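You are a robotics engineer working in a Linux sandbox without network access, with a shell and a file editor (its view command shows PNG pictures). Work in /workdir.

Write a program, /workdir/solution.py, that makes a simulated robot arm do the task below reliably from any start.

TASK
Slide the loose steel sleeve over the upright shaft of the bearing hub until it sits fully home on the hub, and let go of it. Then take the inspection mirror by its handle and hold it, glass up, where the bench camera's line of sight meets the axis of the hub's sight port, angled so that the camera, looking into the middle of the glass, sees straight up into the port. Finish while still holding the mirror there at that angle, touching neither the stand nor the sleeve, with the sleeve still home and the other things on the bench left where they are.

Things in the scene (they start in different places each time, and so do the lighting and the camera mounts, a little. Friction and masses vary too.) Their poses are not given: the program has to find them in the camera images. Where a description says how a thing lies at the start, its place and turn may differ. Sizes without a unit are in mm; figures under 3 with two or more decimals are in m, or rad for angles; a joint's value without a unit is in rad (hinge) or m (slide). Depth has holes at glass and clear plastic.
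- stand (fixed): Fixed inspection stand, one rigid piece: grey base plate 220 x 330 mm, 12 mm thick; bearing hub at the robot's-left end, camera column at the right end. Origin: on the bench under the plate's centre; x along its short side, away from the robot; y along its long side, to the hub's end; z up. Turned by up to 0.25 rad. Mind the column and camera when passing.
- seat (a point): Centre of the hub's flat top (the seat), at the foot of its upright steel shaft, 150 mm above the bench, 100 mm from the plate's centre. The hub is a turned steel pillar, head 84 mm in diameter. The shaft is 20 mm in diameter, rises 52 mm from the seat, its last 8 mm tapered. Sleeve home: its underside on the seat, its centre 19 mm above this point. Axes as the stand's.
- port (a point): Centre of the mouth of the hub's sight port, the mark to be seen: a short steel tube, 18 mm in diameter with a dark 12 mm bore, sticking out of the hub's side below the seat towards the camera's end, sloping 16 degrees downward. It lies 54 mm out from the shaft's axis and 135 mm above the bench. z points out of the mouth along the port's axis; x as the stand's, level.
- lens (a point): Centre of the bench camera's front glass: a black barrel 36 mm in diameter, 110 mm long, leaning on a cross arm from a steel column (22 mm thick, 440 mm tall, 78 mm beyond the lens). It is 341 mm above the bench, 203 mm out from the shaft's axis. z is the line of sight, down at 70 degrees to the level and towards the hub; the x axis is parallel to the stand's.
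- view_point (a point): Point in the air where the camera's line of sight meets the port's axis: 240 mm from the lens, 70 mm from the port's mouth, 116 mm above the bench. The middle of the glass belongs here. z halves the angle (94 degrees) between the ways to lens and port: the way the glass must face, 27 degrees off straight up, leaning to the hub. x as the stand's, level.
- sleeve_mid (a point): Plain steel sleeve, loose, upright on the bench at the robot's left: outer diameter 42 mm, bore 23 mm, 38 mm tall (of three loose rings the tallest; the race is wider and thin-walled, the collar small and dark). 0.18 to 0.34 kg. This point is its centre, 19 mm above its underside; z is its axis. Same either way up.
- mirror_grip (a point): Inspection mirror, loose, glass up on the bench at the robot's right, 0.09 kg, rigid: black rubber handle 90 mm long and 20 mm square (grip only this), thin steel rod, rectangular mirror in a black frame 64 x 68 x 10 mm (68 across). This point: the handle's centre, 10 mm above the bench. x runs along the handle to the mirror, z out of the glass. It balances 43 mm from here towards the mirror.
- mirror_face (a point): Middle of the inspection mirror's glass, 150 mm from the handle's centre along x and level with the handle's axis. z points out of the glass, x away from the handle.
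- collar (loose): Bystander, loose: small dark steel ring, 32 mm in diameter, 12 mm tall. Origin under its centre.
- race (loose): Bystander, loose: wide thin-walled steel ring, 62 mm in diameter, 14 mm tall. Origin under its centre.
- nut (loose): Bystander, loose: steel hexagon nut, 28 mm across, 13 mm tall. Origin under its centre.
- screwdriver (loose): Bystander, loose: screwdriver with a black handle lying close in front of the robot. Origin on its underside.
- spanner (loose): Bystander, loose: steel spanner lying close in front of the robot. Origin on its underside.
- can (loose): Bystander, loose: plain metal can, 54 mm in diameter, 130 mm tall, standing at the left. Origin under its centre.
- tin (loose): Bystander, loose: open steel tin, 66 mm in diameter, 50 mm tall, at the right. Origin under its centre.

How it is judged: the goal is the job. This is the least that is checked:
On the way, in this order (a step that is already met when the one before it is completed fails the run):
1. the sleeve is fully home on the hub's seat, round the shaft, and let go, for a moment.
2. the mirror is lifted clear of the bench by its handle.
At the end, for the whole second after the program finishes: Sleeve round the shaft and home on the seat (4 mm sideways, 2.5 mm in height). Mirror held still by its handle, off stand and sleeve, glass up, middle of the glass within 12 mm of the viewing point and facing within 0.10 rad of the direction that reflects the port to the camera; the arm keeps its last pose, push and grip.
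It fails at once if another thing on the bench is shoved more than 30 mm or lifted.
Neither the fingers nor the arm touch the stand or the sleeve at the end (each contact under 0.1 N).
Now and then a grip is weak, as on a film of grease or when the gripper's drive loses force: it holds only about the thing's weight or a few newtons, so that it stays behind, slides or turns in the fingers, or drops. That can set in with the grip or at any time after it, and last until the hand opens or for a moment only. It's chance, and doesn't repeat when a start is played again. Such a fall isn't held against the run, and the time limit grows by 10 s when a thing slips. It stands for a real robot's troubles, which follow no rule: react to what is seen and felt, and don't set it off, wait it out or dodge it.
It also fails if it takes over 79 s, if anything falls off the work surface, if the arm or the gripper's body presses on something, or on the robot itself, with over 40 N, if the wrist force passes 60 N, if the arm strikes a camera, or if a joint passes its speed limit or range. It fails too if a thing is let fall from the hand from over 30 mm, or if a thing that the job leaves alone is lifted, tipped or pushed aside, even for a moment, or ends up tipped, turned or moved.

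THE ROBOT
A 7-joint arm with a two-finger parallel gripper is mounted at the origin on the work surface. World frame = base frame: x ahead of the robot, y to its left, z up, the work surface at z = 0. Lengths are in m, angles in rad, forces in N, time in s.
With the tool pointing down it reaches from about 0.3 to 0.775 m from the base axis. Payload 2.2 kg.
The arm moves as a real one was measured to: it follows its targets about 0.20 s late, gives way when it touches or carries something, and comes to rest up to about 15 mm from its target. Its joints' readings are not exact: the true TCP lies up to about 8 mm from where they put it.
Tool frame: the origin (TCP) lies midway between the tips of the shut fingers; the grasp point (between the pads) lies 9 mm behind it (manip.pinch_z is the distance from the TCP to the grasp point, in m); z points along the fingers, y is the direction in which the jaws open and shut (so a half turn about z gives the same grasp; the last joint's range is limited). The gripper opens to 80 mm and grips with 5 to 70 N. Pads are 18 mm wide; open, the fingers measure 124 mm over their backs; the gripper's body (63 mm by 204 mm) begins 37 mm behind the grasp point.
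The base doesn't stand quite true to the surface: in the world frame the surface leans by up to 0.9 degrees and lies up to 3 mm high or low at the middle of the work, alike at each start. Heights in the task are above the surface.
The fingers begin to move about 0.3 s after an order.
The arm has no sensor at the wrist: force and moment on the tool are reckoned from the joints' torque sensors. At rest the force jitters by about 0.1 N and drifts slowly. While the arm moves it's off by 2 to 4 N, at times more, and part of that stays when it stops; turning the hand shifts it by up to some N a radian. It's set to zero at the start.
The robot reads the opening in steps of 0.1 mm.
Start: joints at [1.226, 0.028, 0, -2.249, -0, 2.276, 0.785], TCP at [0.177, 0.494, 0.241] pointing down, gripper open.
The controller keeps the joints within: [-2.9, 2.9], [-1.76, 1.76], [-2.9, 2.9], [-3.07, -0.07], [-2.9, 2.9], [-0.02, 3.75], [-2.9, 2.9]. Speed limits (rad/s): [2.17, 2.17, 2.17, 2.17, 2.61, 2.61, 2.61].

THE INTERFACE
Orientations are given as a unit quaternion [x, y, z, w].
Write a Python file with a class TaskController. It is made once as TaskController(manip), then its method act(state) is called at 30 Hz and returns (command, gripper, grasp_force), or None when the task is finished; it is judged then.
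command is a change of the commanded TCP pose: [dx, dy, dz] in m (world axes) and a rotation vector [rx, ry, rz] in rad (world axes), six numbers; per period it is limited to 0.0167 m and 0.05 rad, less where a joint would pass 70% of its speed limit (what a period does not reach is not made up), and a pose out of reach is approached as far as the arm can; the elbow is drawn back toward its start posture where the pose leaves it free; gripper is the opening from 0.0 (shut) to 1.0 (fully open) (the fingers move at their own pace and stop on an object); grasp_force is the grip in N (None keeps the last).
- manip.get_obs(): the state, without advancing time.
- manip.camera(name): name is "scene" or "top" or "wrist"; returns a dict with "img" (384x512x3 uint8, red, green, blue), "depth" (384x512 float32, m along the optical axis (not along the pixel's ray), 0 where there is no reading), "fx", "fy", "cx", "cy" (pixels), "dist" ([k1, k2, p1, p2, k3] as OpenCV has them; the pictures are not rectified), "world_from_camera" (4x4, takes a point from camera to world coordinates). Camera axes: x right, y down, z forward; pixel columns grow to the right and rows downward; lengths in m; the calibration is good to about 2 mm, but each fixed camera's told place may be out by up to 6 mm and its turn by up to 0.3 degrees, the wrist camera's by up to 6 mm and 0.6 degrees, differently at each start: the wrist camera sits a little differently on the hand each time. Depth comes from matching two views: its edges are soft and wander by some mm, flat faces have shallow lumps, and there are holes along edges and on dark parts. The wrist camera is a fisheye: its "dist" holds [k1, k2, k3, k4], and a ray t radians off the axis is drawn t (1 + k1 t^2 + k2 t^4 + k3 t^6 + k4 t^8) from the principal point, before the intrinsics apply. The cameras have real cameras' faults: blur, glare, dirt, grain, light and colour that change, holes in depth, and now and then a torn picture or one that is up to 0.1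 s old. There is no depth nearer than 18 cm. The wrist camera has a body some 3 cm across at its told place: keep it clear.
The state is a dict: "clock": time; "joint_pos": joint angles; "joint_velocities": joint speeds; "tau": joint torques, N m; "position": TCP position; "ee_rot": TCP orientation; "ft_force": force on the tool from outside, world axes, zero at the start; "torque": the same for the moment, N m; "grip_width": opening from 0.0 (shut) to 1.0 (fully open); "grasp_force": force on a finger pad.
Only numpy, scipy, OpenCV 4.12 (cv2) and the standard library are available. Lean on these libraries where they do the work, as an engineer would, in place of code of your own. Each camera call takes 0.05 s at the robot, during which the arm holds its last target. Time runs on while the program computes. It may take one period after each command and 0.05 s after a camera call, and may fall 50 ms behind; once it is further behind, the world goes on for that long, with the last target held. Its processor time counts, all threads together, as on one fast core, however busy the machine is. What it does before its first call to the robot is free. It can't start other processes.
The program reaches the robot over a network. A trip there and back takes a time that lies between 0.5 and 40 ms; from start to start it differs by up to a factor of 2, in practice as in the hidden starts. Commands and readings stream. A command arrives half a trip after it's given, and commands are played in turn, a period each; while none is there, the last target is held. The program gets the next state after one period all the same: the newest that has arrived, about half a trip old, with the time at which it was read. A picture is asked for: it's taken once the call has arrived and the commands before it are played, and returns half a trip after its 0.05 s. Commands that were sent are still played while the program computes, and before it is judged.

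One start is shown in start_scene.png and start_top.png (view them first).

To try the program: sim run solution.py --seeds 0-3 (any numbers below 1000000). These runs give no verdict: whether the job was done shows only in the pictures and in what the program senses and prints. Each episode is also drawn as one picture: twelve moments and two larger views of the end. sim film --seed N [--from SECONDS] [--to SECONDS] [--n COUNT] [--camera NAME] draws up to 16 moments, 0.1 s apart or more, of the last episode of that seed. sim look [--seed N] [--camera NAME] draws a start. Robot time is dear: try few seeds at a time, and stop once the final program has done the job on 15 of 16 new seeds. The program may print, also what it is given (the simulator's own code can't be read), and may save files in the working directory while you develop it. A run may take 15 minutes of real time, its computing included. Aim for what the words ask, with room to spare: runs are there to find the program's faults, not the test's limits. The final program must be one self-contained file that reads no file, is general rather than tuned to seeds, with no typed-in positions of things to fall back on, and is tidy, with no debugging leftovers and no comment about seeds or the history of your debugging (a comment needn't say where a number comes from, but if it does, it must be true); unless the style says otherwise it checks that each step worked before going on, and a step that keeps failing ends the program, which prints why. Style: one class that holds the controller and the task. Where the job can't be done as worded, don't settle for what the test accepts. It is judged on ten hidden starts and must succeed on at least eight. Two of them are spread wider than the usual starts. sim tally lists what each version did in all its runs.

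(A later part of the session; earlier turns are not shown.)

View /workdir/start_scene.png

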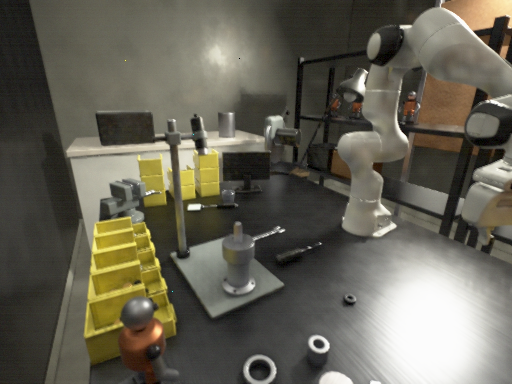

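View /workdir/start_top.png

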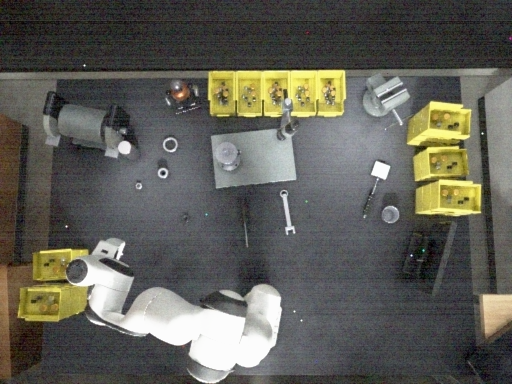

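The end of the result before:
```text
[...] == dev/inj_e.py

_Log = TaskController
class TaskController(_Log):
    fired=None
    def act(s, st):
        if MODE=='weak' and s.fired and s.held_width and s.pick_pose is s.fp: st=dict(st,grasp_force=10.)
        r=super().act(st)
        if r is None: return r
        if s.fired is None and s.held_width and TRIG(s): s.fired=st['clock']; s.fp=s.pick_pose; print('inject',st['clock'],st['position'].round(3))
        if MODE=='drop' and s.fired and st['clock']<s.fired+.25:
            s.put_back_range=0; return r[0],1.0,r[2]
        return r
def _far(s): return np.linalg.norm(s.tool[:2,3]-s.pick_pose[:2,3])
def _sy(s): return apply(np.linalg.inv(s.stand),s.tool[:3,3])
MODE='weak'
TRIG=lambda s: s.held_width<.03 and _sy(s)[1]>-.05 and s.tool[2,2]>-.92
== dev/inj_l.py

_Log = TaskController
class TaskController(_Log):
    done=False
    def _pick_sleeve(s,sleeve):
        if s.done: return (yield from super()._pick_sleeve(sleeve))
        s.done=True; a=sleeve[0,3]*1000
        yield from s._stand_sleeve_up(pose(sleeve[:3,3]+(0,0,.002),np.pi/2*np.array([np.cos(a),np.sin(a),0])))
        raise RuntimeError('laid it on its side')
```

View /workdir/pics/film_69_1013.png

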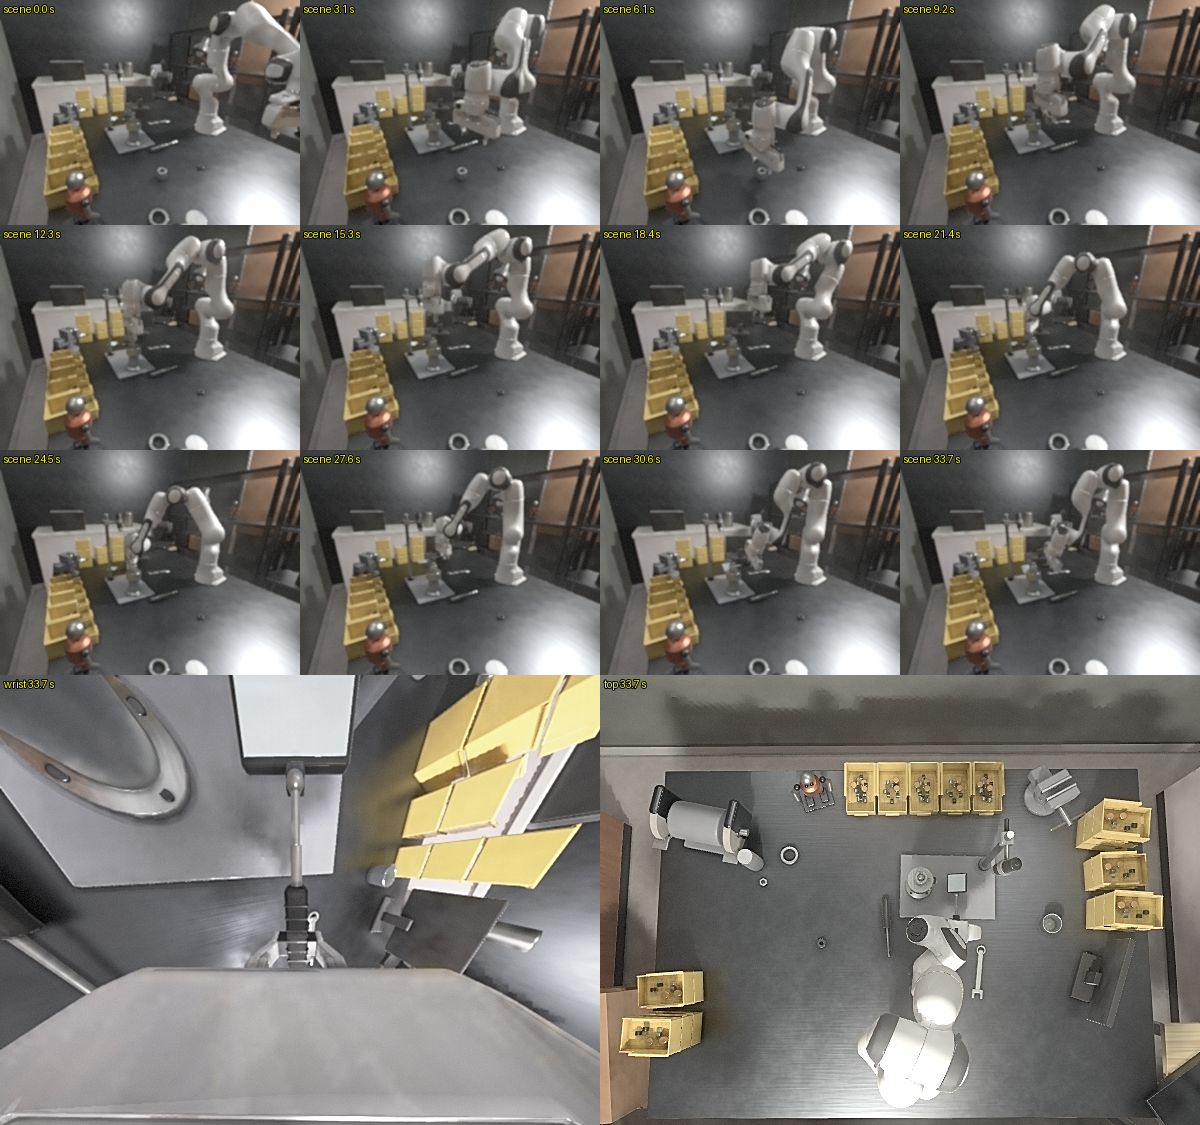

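```bash
cd /workdir; sed -n 395,560p solution.py; python3 - <<'E'
import cv2, numpy as np
rows=[]
for f in ["29_2","46_27","46_28","49_24","49_25","49_26"]:
    im=cv2.imread(f"pics/film_{f}.png")
    a=cv2.resize(im[0:225,0:300],(600,450)); b=cv2.resize(im[450:675,900:1200],(600,450)); c=im[675:1125,600:]
    r=np.hstack([a,b,c]); cv2.putText(r,f,(10,430),0,1,(0,0,255),2); rows.append(r)
cv2.imwrite("pics/by1.png",np.vstack(rows[:3])); cv2.imwrite("pics/by2.png",np.vstack(rows[3:]))
E
ls -lt data/old | head -20; cat dev/show.py dev/wrap.py
```

View /workdir/pics/by1.png

View /workdir/pics/by2.png

```text
        yield from self._move(raised(self.goal, 0.035))
        yield from self._move(raised(leave, 0.035))
        yield from self._lower(raised(leave, -0.004))
        yield from self._release(0.076)
        yield from self._move(raised(self.goal, 0.08))

    def _pick_sleeve(self, sleeve):
        """Grip the upright sleeve and return its pose in the tool."""
        self.opening = 0.068
        grasp = self._best_pose(self._upright_grasps(sleeve[:3, 3]), self.opening)
        yield from self._travel(raised(grasp, 0.055))
        yield from self._rest()
        closer, support = self._fit(self._look("wrist"), self._sleeve_edges, [sleeve], (2, 2, 1, 10, 10, 0))
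        if support > 0.62 and np.linalg.norm(difference(closer, sleeve)[:3]) < 0.005:
            grasp, sleeve = pose(closer[:3, 3] - sleeve[:3, 3]) @ grasp, closer
        yield from self._grasp(grasp, 2 * SLEEVE_RADIUS, 0.10)
        return self._take_on(sleeve, SLEEVE_BOXES)

    def _take_on(self, thing, boxes):
        """Count the gripped thing as part of the hand; return its pose there, centred by the jaws."""
        local = np.linalg.inv(self.pick_pose) @ thing
        in_hand = pose(local[:3, 3] * (1, 0, 1), (0, np.arctan(local[0, 2] / local[2, 2]), 0)) @ self.DOWN
        self.held_boxes = [(in_hand, *box) for box in boxes]
        return in_hand

    def _over_shaft(self, in_hand, height):
        """The tool's pose that holds the sleeve on the shaft's axis, that high above home."""
        centre = apply(self.stand, HOME + (0, 0, height))
        tool = self.stand @ self.DOWN
        axis = (tool @ in_hand)[:3, 2]
        tool = pose(rotvec=np.cross(axis, self.stand[:3, 2])) @ tool
        return pose(centre - (tool @ in_hand)[:3, 3]) @ tool

    def _insert_sleeve(self, in_hand):
        """Line the sleeve up just over the shaft's tip and lower it; if it catches, rise and aim again."""
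        yield from self._travel(self._over_shaft(in_hand, SHAFT_HEIGHT + 0.035))
        self.held_boxes, self.put_back_range = [], 0.0
        spread = (2, 3, 2, 10, 25, 0)
        for nudge in (0, 0, -0.003, 0.003):     # along the camera's view, where it measures worst
            yield from self._rest()
            view = self._look("wrist")
            in_hand = self._sleeve_in_hand(view, in_hand, spread)
            self._measure_stand(view, placed(view["tool"] @ in_hand, self.SLEEVE_SPHERES))
            aim = pose(nudge * self.stand[:3, 0])
            yield from self._move(aim @ self._over_shaft(in_hand, SHAFT_HEIGHT + 0.027), 0.05, servo=LEVEL)
            yield from self._move(aim @ self._over_shaft(in_hand, SHAFT_HEIGHT + 0.011), 0.025, servo=LEVEL)
            yield from self._settle(0.001, 1.5, LEVEL)
            home = aim @ self._over_shaft(in_hand, 0)
            yield from self._lower(raised(home, -0.008), aim_above=home[2, 3] + SHAFT_HEIGHT)
            yield from self._rest(touching=True)
            view = self._look("wrist")
            spread = (1.5, 1.5, 2, 10, 25, 0)
            in_hand = self._sleeve_in_hand(view, in_hand, spread)
            error = apply(np.linalg.inv(self.stand) @ view["tool"], in_hand[:3, 3]) - HOME
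            self._say(f"sleeve lowered to {(1000 * error).round(1)} mm from home")
            if error[2] < 0.015 and np.hypot(*error[:2]) < 0.008:
                return
            yield from self._move(raised(self.goal, SHAFT_HEIGHT + 0.035 - error[2]), 0.12)
        self.held_boxes = [(in_hand, *box) for box in SLEEVE_BOXES]
        raise RuntimeError("the sleeve does not go over the shaft")

    def _sleeve_in_hand(self, view, in_hand, spread):
        expected = view["tool"] @ in_hand
        sleeve, support = self._fit(view, self._sleeve_edges, [expected], spread)
        if support < 0.6:
            slipped = [expected @ pose((0, 0, z), (0, pitch, 0))
                       for z, pitch in product((-0.014, -0.007, 0, 0.007), (-0.25, 0, 0.25))]
            other, other_support = self._fit(view, self._sleeve_edges, slipped, (3, 3, 3, 10, 80, 0))
            if other_support > max(support + 0.15, 0.5):
                self._say("the sleeve has moved in the fingers")
                sleeve = other
            elif support < 0.3:
                return in_hand
        return np.linalg.inv(view["tool"]) @ sleeve

    def _measure_stand(self, view, blockers):
        stand, support = self._fit(view, self._stand_edges, [self.stand], (9, 8, 5, 16, 16, 18), blockers)
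        if support < 0.4:
            raise RuntimeError("the stand does not show in the wrist camera")
        self.stand = stand

    def _sleeve_is_home(self):
        """Rise until the wrist camera has depth on the hub, and measure the height round the shaft."""
        above = self.stand @ pose(SEAT + (0, 0, 0.155)) @ self.DOWN
        yield from self._move(raised(self.goal, max(above[2, 3] - self.goal[2, 3], 0)))
        yield from self._travel(above)
        yield from self._rest()
        view = self._look("wrist")
        self._measure_stand(view, placed(self.stand @ pose(HOME), self.SLEEVE_SPHERES))
        points = apply(np.linalg.inv(self.stand), self._points(view)) - SEAT
        radius = np.hypot(points[:, 0], points[:, 1])
        ring = points[(np.abs(radius - 0.0165) < 0.003) & (points[:, 2] > -0.02), 2]
        seat = points[(np.abs(radius - 0.033) < 0.005) & (np.abs(points[:, 2]) < 0.015), 2]
        if min(len(ring), len(seat)) > 10:
            height = np.median(ring) - np.median(seat)
            self._say(f"the ring round the shaft stands {1000 * height:.1f} mm above the seat")
            return 0.028 < height < 2 * SLEEVE_HALF + 0.003
        support = self._fit(view, self._sleeve_edges, [self.stand @ pose(HOME)], (1, 1, 1, 10, 10, 0))[1]
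        self._say(f"no depth on the hub; {support:.0%} of a seated sleeve's edges show")
        return support > 0.58

    def _aim_mirror(self, attempt):
        mirror = yield from self._find_mirror(attempt)
        in_hand = yield from self._pick_mirror(mirror)
        glass = pose(VIEW_POINT, (-GLASS_TILT, 0, 0))
        to_grip = pose((-GLASS_X, 0, 0))
        staging = pose((-0.020, -0.015, 0.030)) @ glass
        yield from self._travel(self.stand @ staging @ to_grip @ np.linalg.inv(in_hand))
        good_looks = 0
        for look in range(8):
            yield from self._rest()
            view = self._look("wrist")
            in_hand = self._mirror_in_hand(view, in_hand)
            self._measure_stand(view, placed(view["tool"] @ in_hand, self.MIRROR_SPHERES))
            error = difference(view["tool"] @ in_hand @ np.linalg.inv(to_grip), self.stand @ glass)
            offset, angle = np.linalg.norm(error[:3]), np.linalg.norm(error[3:])
            self._say(f"glass {1000 * offset:.1f} mm and {angle:.3f} rad from the viewing pose")
            slack = 1.0 if look < 4 else 1.4
            if offset < 0.004 * slack and angle < 0.03 * slack:
                good_looks += 1
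                if good_looks == 2:     # it has stayed there between two looks
                    return
                yield from self._wait(0.5)
            else:
                good_looks = 0
                yield from self._move(self.stand @ glass @ to_grip @ np.linalg.inv(in_hand), 0.06, servo=1)
                yield from self._settle(0.0015, 2.0)
        raise RuntimeError("the mirror does not settle at the viewing point")

    def _find_mirror(self, attempt):
        if attempt:
            yield from self._rest()
            below = self._level(self.tool[:3, 3], self.bench) @ pose((0, 0, HANDLE_HALF), (0, 0, heading(self.tool)))
            mirror, support = self._fit(self._look("wrist"), self._mirror_edges, [below], (10, 8, 4, 10, 20, 60))
            if support > 0.65:
                self._forget_clutter(placed(mirror, self.MIRROR_SPHERES + (0, 0, 0, 0.018)))
                return mirror
            yield from self._park()
        top = self._look("top")
        guesses = self._match(top, self._mirror_edges(None), HANDLE_HALF, np.arange(-np.pi, np.pi, 0.09))
        mirror, support = self._fit(top, self._mirror_edges, guesses[:3], (2, 2, 1, 5, 5, 30))
        if support < 0.4:
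            raise RuntimeError("no mirror, glass up, in the top picture")
        self._note_clutter([top, self._look("scene")])
        self._forget_clutter(placed(mirror, self.MIRROR_SPHERES + (0, 0, 0, 0.018)))
        self._say(f"mirror at {mirror[:2, 3].round(3)}, turned {heading(mirror):.2f}")
        return mirror

    def _park(self):
        """Swing the arm out to the side it is on, out of the fixed cameras' way."""
        side = 1 if self.tool[1, 3] > self.stand[1, 3] + 0.05 else -1
        yield from self._travel(pose(rotvec=(0, 0, 1.1 * side)) @ pose((0.36, 0, 0.25)) @ self.DOWN)
        yield from self._rest()

    def _handle_grasp(self, mirror):
        """The grasp of the handle with most room: rolled or shifted if the tin or the stand is in the way."""
        options = [(mirror @ pose((along, 0, 0.003 + lift), (roll, 0, 0)) @ self.DOWN
                    @ pose((0, 0, self.manip.pinch_z)), 0.03 * abs(roll) + 1.2 * lift + 0.15 * abs(along))
                   for roll, (along, lift) in product((0, -0.07, 0.07, -0.14, 0.14),
                                                      ((0, 0), (0, 0.003), (-0.015, 0), (-0.030, 0), (-0.045, 0)))]
        return self._best_pose(options, self.opening, enough=0.015)

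    def _pick_mirror(self, mirror):
        """Grip the mirror's handle, lift it and return its pose in the tool."""
        self.opening = 0.050
        above = mirror @ self.DOWN
total 1175668
-rw-r--r-- 1 agent agent 41223480 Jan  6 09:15 run_226909_63.pkl
-rw-r--r-- 1 agent agent 41161165 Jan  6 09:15 run_226907_64.pkl
-rw-r--r-- 1 agent agent 41180852 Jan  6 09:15 run_226905_62.pkl
-rw-r--r-- 1 agent agent 58433507 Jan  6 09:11 run_226701_32.pkl
-rw-r--r-- 1 agent agent 52485329 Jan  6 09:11 run_226693_33.pkl
-rw-r--r-- 1 agent agent 52565973 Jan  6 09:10 run_226630_53.pkl
-rw-r--r-- 1 agent agent 58750996 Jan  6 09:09 run_226551_94.pkl
-rw-r--r-- 1 agent agent 49538390 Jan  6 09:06 run_226413_69.pkl
-rw-r--r-- 1 agent agent 58598964 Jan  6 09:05 run_226352_22.pkl
-rw-r--r-- 1 agent agent 52537575 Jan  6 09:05 run_226333_24.pkl
-rw-r--r-- 1 agent agent 34481050 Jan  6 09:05 run_226307_25.pkl
-rw-r--r-- 1 agent agent 40515423 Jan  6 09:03 run_226218_17.pkl
-rw-r--r-- 1 agent agent 40511739 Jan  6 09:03 run_226218_14.pkl
-rw-r--r-- 1 agent agent 40488656 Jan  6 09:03 run_226215_20.pkl
-rw-r--r-- 1 agent agent 40450017 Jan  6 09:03 run_226215_23.pkl
-rw-r--r-- 1 agent agent 40466041 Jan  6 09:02 run_226159_84.pkl
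-rw-r--r-- 1 agent agent 40489277 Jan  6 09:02 run_226158_82.pkl
-rw-r--r-- 1 agent agent 40438073 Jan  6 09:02 run_226158_83.pkl
-rw-r--r-- 1 agent agent 40472672 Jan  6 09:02 run_226157_86.pkl
from off import *
d=pickle.load(open(sys.argv[1],'rb'));c=ctl({},d['L'][0]);c.mount=d['mount'];ims=[]
for f in [f for f in d['F'] if f['model']!='finger']:
    setst(c,f['st']);p,s=f['r'];g=np.linalg.inv(f['guesses'][0])@p
    print('%.1f'%f['st']['clock'],f['model'],'sup %.2f noise %.2f'%(s,f['view']['noise']),(p[:3,3]*1e3).round(1),'d',(difference(g,np.eye(4))*1e3).round(1))
    ims.append(draw(c,f['view'],[(getattr(c,f['model']),p,f['bl'])],size=320,txt='%.1f %.2f'%(f['st']['clock'],s)))
sheet(ims,6,'pics/a.png')
if len(sys.argv)>2:
    np.set_printoptions(precision=1)
    for l in d['L'][::int(sys.argv[4]) if len(sys.argv)>4 else 4]:
        if float(sys.argv[2])<l['clock']<float(sys.argv[3]):
            setst(c,l);print('%.2f'%l['clock'],l['position']*1e3,difference(c.tool,l['goal'])*1e3,l['trim'][:3]*1e3,l['ft_force'],'%.1f %.1f'%(l['grip_width']*80,l['grasp_force']))
print('cpu',[(round(l['clock'],1),round(l['cpu'],2)) for l in d['L'] if l['cpu']>.15])

import pickle, os, time, traceback
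_Base = TaskController
class TaskController(_Base):
    def __init__(s, m):
        super().__init__(m); s.L=[]; s.F=[]; s.msgs=[]
    def act(s, st):
        t=time.process_time()
        try: r=super().act(st)
        except Exception:
            traceback.print_exc(file=__import__('sys').stdout); r=None
        s.L.append(dict(st,goal=s.goal,trim=s.trim.copy(),op=s.opening,cpu=time.process_time()-t))
        if r is None:
            end={n:s.manip.camera(n) for n in('top','scene','wrist')}
            name='/workdir/data/run_%d_%d.pkl'%(time.time()%1e6,os.getpid()%100); print(name)
            pickle.dump(dict(L=s.L,F=s.F,end=end,stand=s.stand,mount=s.mount,msgs=s.msgs,clutter=s.clutter),open(name,'wb'))
        return r
    def _say(s,t): s.msgs.append((s.state['clock'],t)); super()._say(t)
    def _fit(s,view,model,guesses,spread,blockers=None):
        r=super()._fit(view,model,guesses,spread,blockers)
        s.F.append(dict(view={k:v for k,v in view.items() if k not in('points','heights')},model=model.__name__.replace('<lambda>','finger'),guesses=guesses,spread=spread,bl=blockers,r=r,st=s.state))
        return r
```

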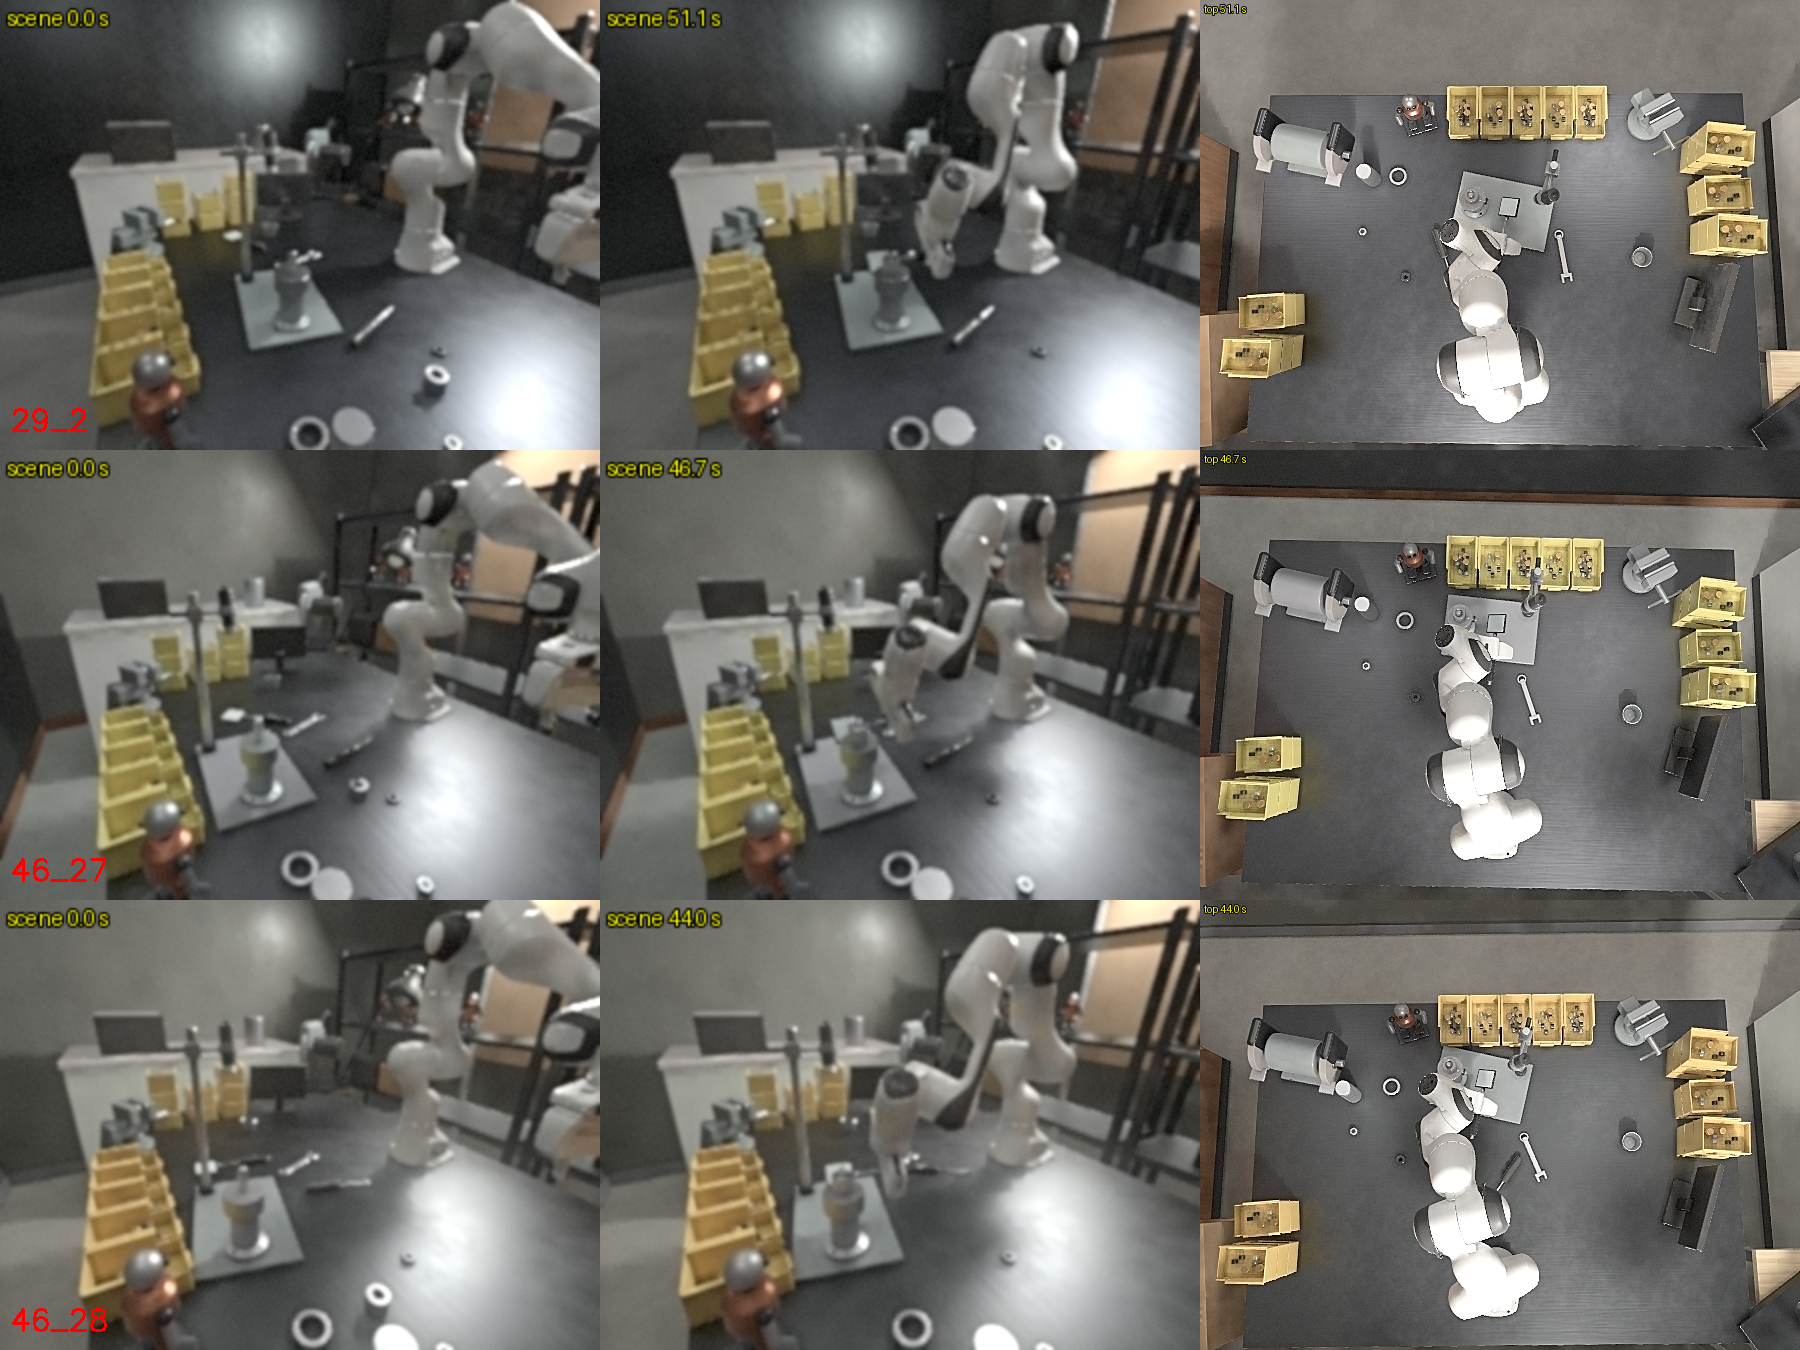

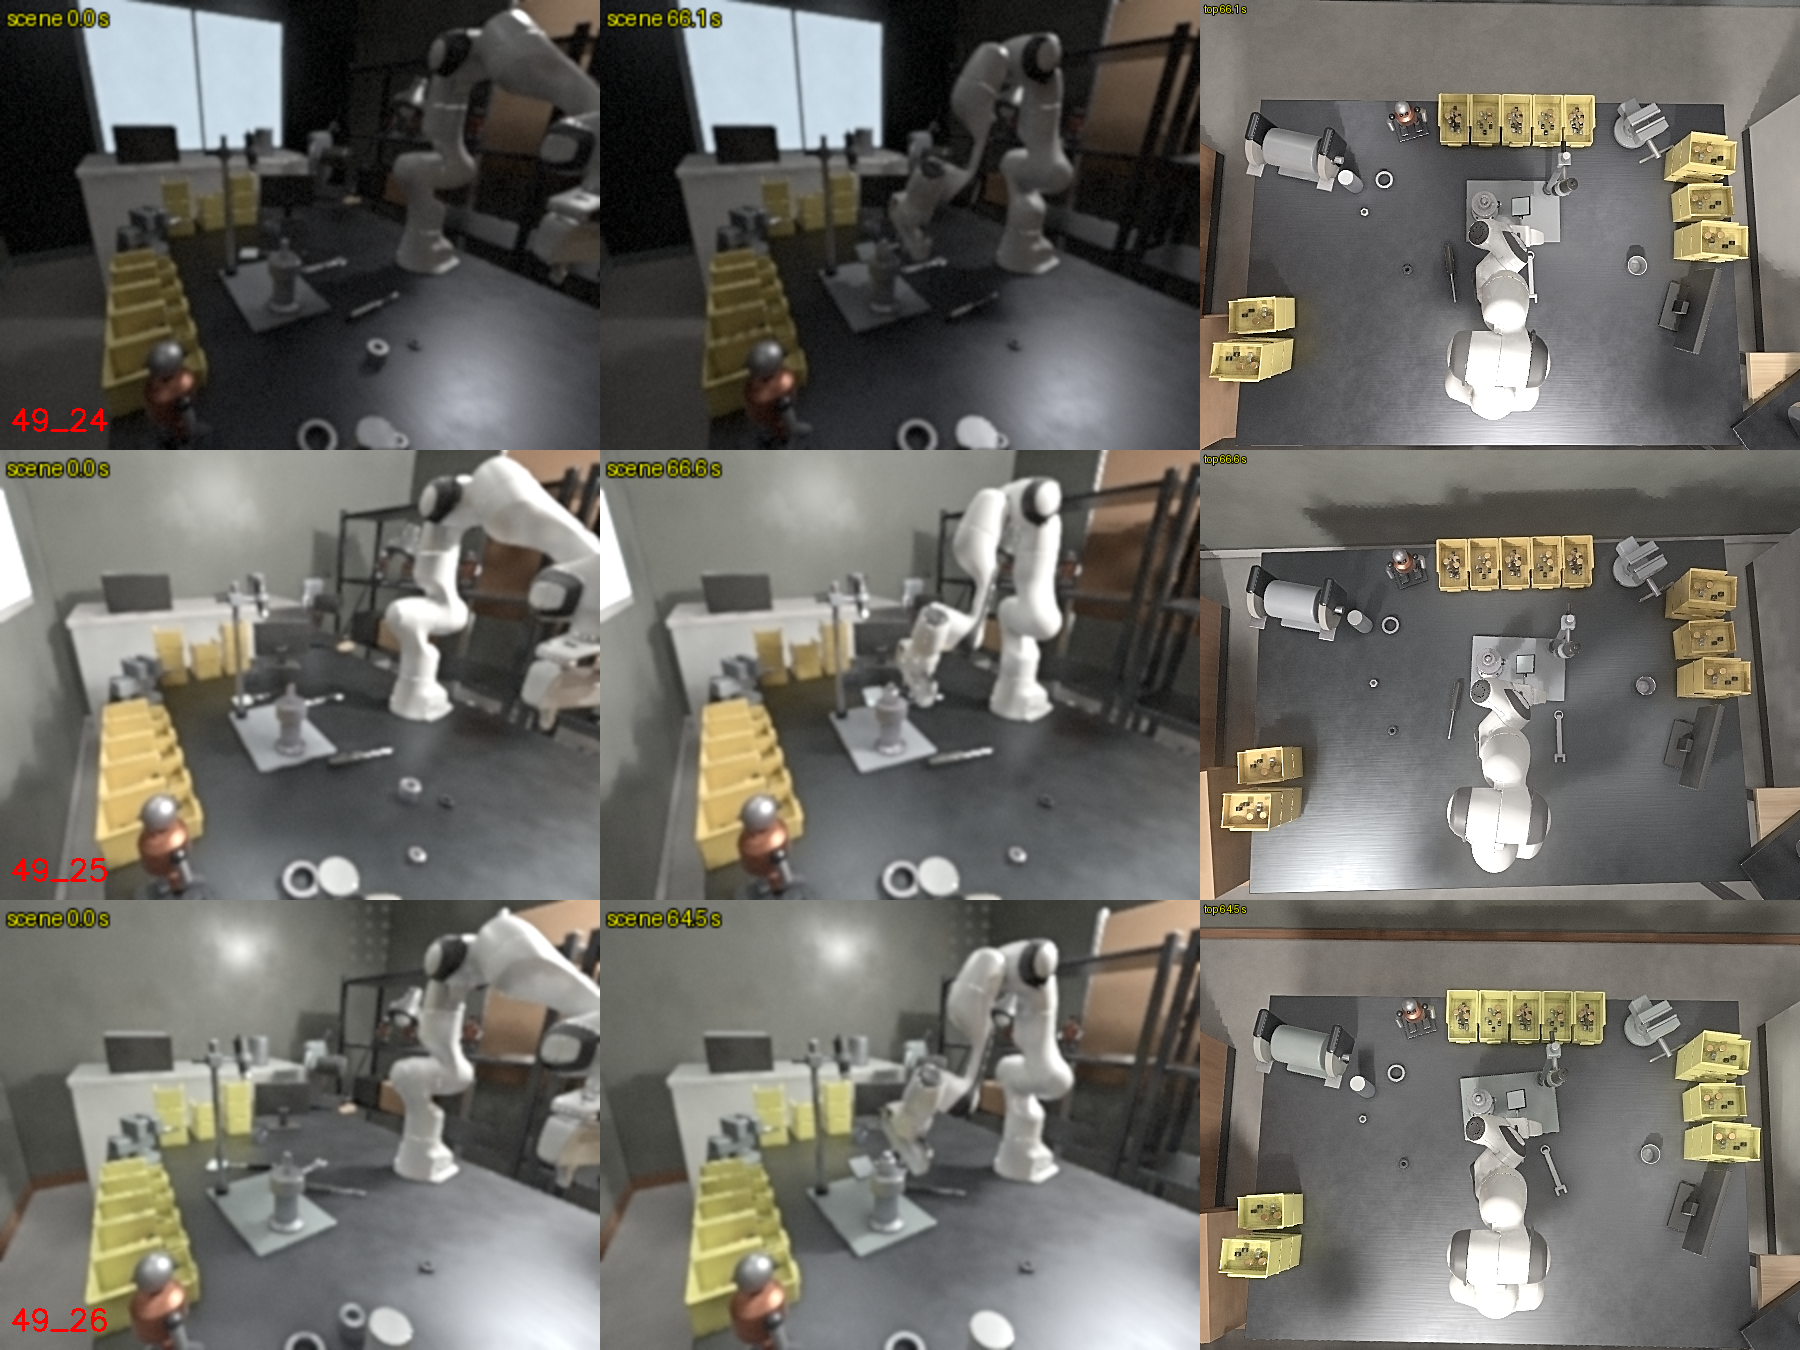

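```bash
cd /workdir; ls data/old; python3 - <<'E'
import pickle,glob,cv2,numpy as np
fs=sorted(glob.glob('data/old/run_*.pkl'))
out=[]
for f in fs:
    d=pickle.load(open(f,'rb'))
    msgs=[m for m in d['msgs'] if not any(k in m[1] for k in('wrist camera','glass','ring round','lowered'))]
    print(f,[(round(t,1),m[:48]) for t,m in msgs])
d=pickle.load(open(fs[-1],'rb')); print(d['F'][0]['view'].keys(), [(x['model'],x['view'].get('name')) for x in d['F']])
E
sim film --seed 26 --from 2 --to 40 --n 16 --camera top
```

```text
run_225117_50.pkl
run_225119_49.pkl
run_225279_66.pkl
run_225280_64.pkl
run_225286_67.pkl
run_225308_62.pkl
run_225322_72.pkl
run_225329_75.pkl
run_226157_86.pkl
run_226158_82.pkl
run_226158_83.pkl
run_226159_84.pkl
run_226215_20.pkl
run_226215_23.pkl
run_226218_14.pkl
run_226218_17.pkl
run_226307_25.pkl
run_226333_24.pkl
run_226352_22.pkl
run_226413_69.pkl
run_226551_94.pkl
run_226630_53.pkl
run_226693_33.pkl
run_226701_32.pkl
run_226905_62.pkl
run_226907_64.pkl
run_226909_63.pkl
data/old/run_225117_50.pkl [(0.0, 'stand at [0.543 0.096], turned 0.23'), (2.9, 'sleeve at [0.376 0.401 0.021], upright'), (16.1, 'sleeve seen [-1.1 -1.1 -2.7] mm from home, edge '), (16.1, 'mirror at [ 0.548 -0.294], turned -0.65'), (34.8, 'done')]
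data/old/run_225119_49.pkl [(0.0, 'stand at [0.561 0.062], turned -0.25'), (3.0, 'sleeve at [0.421 0.443 0.025], upright'), (16.3, 'sleeve seen [-1.  -1.3 -2.2] mm from home, edge '), (16.3, 'mirror at [ 0.459 -0.39 ], turned -1.15'), (35.1, 'done')]
data/old/run_225279_66.pkl [(0.0, 'stand at [0.561 0.01 ], turned -0.12'), (3.6, 'sleeve at [0.521 0.284 0.019], upright'), (14.8, 'sleeve seen [ 0.9  0.9 -3.1] mm from home, edge '), (14.8, 'mirror at [ 0.423 -0.205], turned -0.62'), (28.8, 'done')]
data/old/run_225280_64.pkl [(0.0, 'stand at [0.569 0.001], turned 0.13'), (4.3, 'sleeve at [0.601 0.259 0.023], upright'), (15.7, 'sleeve seen [-0.1  0.5 -3.5] mm from home, edge '), (15.7, 'mirror at [ 0.408 -0.386], turned -0.80'), (30.7, 'done')]
data/old/run_225286_67.pkl [(0.0, 'stand at [0.64  0.003], turned -0.22'), (3.6, 'sleeve at [0.509 0.393 0.017], upright'), (15.5, 'sleeve seen [-0.1  1.3 -3.4] mm from home, edge '), (15.5, 'mirror at [ 0.479 -0.387], turned -0.35'), (33.6, 'done')]
data/old/run_225308_62.pkl [(0.0, 'stand at [0.523 0.003], turned -0.20'), (3.0, 'sleeve at [0.384 0.395 0.022], upright'), (7.0, 'failed to fit the sleeve: the grip has gone weak'), (7.1, 'failed to fit the sleeve: it slipped out of the '), (13.5, 'failed to fit the sleeve: what was taken for the'), (19.1, 'sleeve at [0.384 0.399 0.022], upright'), (30.6, 'sleeve seen [ 0.9 -1.5 -0.6] mm from home, edge '), (30.6, 'mirror at [ 0.469 -0.396], turned -1.25'), (49.5, 'done')]
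data/old/run_225322_72.pkl [(0.0, 'stand at [ 0.605 -0.041], turned -0.06'), (3.3, 'sleeve at [0.483 0.404 0.027], upright'), (15.5, 'sleeve seen [-0.1  1.1 -3.2] mm from home, edge '), (15.5, 'mirror at [ 0.391 -0.335], turned -0.26'), (31.0, 'done')]
data/old/run_225329_75.pkl [(0.0, 'stand at [ 0.58  -0.038], turned -0.14'), (3.1, 'sleeve at [0.463 0.452 0.024], upright'), (20.9, 'sleeve seen [-0.3 -1.8 -4. ] mm from home, edge '), (20.9, 'mirror at [ 0.455 -0.353], turned -1.18'), (36.6, 'done')]
data/old/run_226157_86.pkl [(0.0, 'stand at [ 0.541 -0.051], turned 0.14'), (3.7, 'sleeve at [0.518 0.263 0.023], upright'), (16.5, 'sleeve seen [ 0.9 -0.5 -0.4] mm from home, edge '), (16.5, 'mirror at [ 0.45  -0.346], turned -1.18'), (32.1, 'done')]
data/old/run_226158_82.pkl [(0.0, 'stand at [ 0.526 -0.099], turned 0.13'), (3.9, 'sleeve at [0.538 0.306 0.024], upright'), (17.0, 'sleeve seen [ 0.8 -0.2 -1.5] mm from home, edge '), (17.0, 'mirror at [ 0.403 -0.289], turned -1.27'), (32.6, 'done')]
data/old/run_226158_83.pkl [(0.0, 'stand at [ 0.64 -0.03], turned -0.18'), (3.3, 'sleeve at [0.453 0.33  0.018], upright'), (15.3, 'sleeve seen [ 1.2 -0.6  0.7] mm from home, edge '), (15.3, 'mirror at [ 0.406 -0.254], turned -0.32'), (30.4, 'done')]
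data/old/run_226159_84.pkl [(0.0, 'stand at [0.569 0.047], turned -0.23'), (3.0, 'sleeve at [0.323 0.282 0.019], upright'), (15.2, 'sleeve seen [ 1.1  0.1 -0.4] mm from home, edge '), (15.2, 'mirror at [ 0.407 -0.253], turned -0.54'), (31.7, 'done')]
data/old/run_226215_20.pkl [(0.0, 'stand at [ 0.605 -0.032], turned 0.18'), (3.0, 'sleeve at [0.442 0.415 0.023], upright'), (16.9, 'sleeve seen [ 0.8  0.8 -1.1] mm from home, edge '), (16.9, 'mirror at [ 0.412 -0.241], turned -0.90'), (32.5, 'done')]
data/old/run_226215_23.pkl [(0.0, 'stand at [ 0.598 -0.064], turned -0.23'), (4.1, 'sleeve at [0.561 0.282 0.026], upright'), (15.1, 'sleeve seen [ 1.  -0.3 -0.7] mm from home, edge '), (15.1, 'mirror at [ 0.382 -0.314], turned -0.16'), (30.6, 'done')]
data/old/run_226218_14.pkl [(0.0, 'stand at [0.501 0.038], turned -0.16'), (3.4, 'sleeve at [0.48  0.319 0.025], upright'), (16.0, 'sleeve seen [ 1.2  0.6 -1.4] mm from home, edge '), (16.0, 'mirror at [ 0.468 -0.38 ], turned -0.38'), (33.7, 'done')]
data/old/run_226218_17.pkl [(0.0, 'stand at [0.573 0.118], turned -0.12'), (3.5, 'sleeve at [0.543 0.473 0.028], upright'), (17.4, 'sleeve seen [ 1.   0.  -0.6] mm from home, edge '), (17.4, 'mirror at [ 0.519 -0.173], turned -0.65'), (34.1, 'done')]
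data/old/run_226307_25.pkl [(0.0, 'stand at [0.599 0.047], turned 0.07'), (3.4, 'sleeve at [0.479 0.303 0.019], upright'), (8.8, 'failed to fit the sleeve: it slipped out of the '), (11.2, 'sleeve seen [ 0.8  1.7 -1.4] mm from home, edge '), (11.2, 'mirror at [ 0.424 -0.325], turned -0.82'), (27.9, 'done')]
data/old/run_226333_24.pkl [(0.0, 'stand at [ 0.625 -0.038], turned -0.21'), (3.8, 'sleeve at [0.538 0.251 0.023], upright'), (9.2, 'failed to fit the sleeve: it slipped out of the '), (11.8, 'sleeve seen [ 2.5 -0.9 -1.3] mm from home, edge '), (12.2, 'sleeve seen [ 0.5 -0.5  0.1] mm from home, edge '), (15.9, 'sleeve at [0.475 0.354 0.024], upright'), (27.9, 'sleeve seen [ 0.6  0.7 -2.1] mm from home, edge '), (27.9, 'mirror at [ 0.45 -0.42], turned -1.13'), (44.9, 'done')]
data/old/run_226352_22.pkl [(0.0, 'stand at [ 0.563 -0.043], turned 0.02'), (3.5, 'sleeve at [0.429 0.177 0.023], upright'), (9.0, 'failed to fit the sleeve: it slipped out of the '), (11.4, 'sleeve seen [ 0.3 -2.5 -1.8] mm from home, edge '), (11.9, 'sleeve seen [ 0.9 -2.3 -1.5] mm from home, edge '), (15.8, 'sleeve at [0.337 0.387 0.024], upright'), (19.5, 'failed to fit the sleeve: the grip has gone weak'), (19.8, 'failed to fit the sleeve: it slipped out of the '), (23.3, 'sleeve at [0.341 0.385 0.024], upright'), (35.4, 'sleeve seen [ 0.1  0.4 -1.6] mm from home, edge '), (35.4, 'mirror at [ 0.483 -0.329], turned -1.17'), (52.1, 'done')]
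data/old/run_226413_69.pkl [(0.0, 'stand at [0.633 0.086], turned -0.20'), (3.4, 'sleeve at [0.476 0.263 0.027], upright'), (14.7, 'sleeve seen [ 0.6 -0.1 -2.2] mm from home, edge '), (14.7, 'mirror at [ 0.459 -0.388], turned -0.41'), (27.7, 'failed to aim the mirror: the grip has gone weak'), (41.9, 'done')]
data/old/run_226551_94.pkl [(0.0, 'stand at [ 0.535 -0.062], turned 0.00'), (3.3, 'sleeve at [0.45  0.298 0.017], upright'), (12.2, 'failed to fit the sleeve: laid it on its side'), (14.8, 'sleeve at [0.495 0.374 0.017], upright'), (19.0, 'failed to fit the sleeve: it slipped out of the '), (22.9, 'sleeve at [0.454 0.379 0.017], upright'), (27.0, 'failed to fit the sleeve: it slipped out of the '), (31.1, 'sleeve at [0.39  0.361 0.016], upright'), (45.8, 'mirror at [ 0.404 -0.267], turned -0.45'), (60.4, 'done')]
data/old/run_226630_53.pkl [(0.0, 'stand at [ 0.546 -0.026], turned 0.11'), (5.1, 'sleeve at [0.581 0.38  0.026], upright'), (17.5, 'mirror at [ 0.496 -0.279], turned -0.52'), (29.0, 'failed to aim the mirror: it slipped out of the '), (33.2, 'mirror at [ 0.411 -0.123], turned 0.36'), (46.2, 'done')]
data/old/run_226693_33.pkl [(0.0, 'stand at [0.635 0.053], turned -0.23'), (3.4, 'sleeve at [0.522 0.391 0.02 ], upright'), (17.3, 'mirror at [ 0.537 -0.208], turned -0.18'), (29.6, 'failed to aim the mirror: the mirror has moved i'), (30.0, 'while setting it down, it slipped out of the fin'), (42.3, 'done')]
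data/old/run_226701_32.pkl [(0.0, 'stand at [0.633 0.03 ], turned -0.09'), (3.5, 'sleeve at [0.454 0.242 0.019], upright'), (15.5, 'mirror at [ 0.488 -0.198], turned -0.76'), (27.2, 'failed to aim the mirror: the mirror has moved i'), (27.5, 'while setting it down, it slipped out of the fin'), (33.3, 'failed to aim the mirror: the grip has gone weak'), (45.1, 'done')]
data/old/run_226905_62.pkl [(0.0, 'stand at [ 0.535 -0.062], turned 0.00'), (3.4, 'sleeve at [0.45  0.295 0.02 ], upright'), (16.6, 'failed to fit the sleeve: laid it on its side'), (22.5, 'sleeve at [0.456 0.288 0.02 ], on its side'), (35.9, 'sleeve at [0.454 0.282 0.02 ], upright'), (50.1, 'mirror at [ 0.404 -0.267], turned -0.45'), (64.4, 'done')]
data/old/run_226907_64.pkl [(0.0, 'stand at [ 0.546 -0.026], turned 0.11'), (5.3, 'sleeve at [0.584 0.376 0.025], upright'), (16.7, 'failed to fit the sleeve: laid it on its side'), (21.0, 'sleeve at [0.584 0.393 0.026], on its side'), (34.7, 'sleeve at [0.589 0.396 0.025], upright'), (47.6, 'mirror at [ 0.496 -0.279], turned -0.52'), (62.8, 'done')]
data/old/run_226909_63.pkl [(0.0, 'stand at [ 0.483 -0.081], turned -0.06'), (3.0, 'sleeve at [0.352 0.315 0.02 ], upright'), (16.3, 'failed to fit the sleeve: laid it on its side'), (20.9, 'sleeve at [0.36  0.308 0.021], on its side'), (36.9, 'sleeve at [0.36 0.3  0.02], upright'), (50.6, 'mirror at [ 0.39  -0.325], turned -0.09'), (65.0, 'done')]
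dict_keys(['img', 'depth', 'fx', 'fy', 'cx', 'cy', 'dist', 'world_from_camera', 'name', 'gradient', 'noise', 'K', 'eye']) [('finger', 'wrist'), ('_stand_edges', 'top'), ('_sleeve_edges', 'wrist'), ('_sleeve_edges', 'wrist'), ('_stand_edges', 'wrist'), ('_sleeve_edges', 'wrist'), ('_stand_edges', 'wrist'), ('_mirror_edges', 'top'), ('_mirror_edges', 'wrist'), ('_mirror_edges', 'wrist'), ('_mirror_edges', 'wrist'), ('_stand_edges', 'wrist'), ('_mirror_edges', 'wrist'), ('_stand_edges', 'wrist'), ('_mirror_edges', 'wrist'), ('_stand_edges', 'wrist')]
picture: /workdir/pics/part_3_26.png
```

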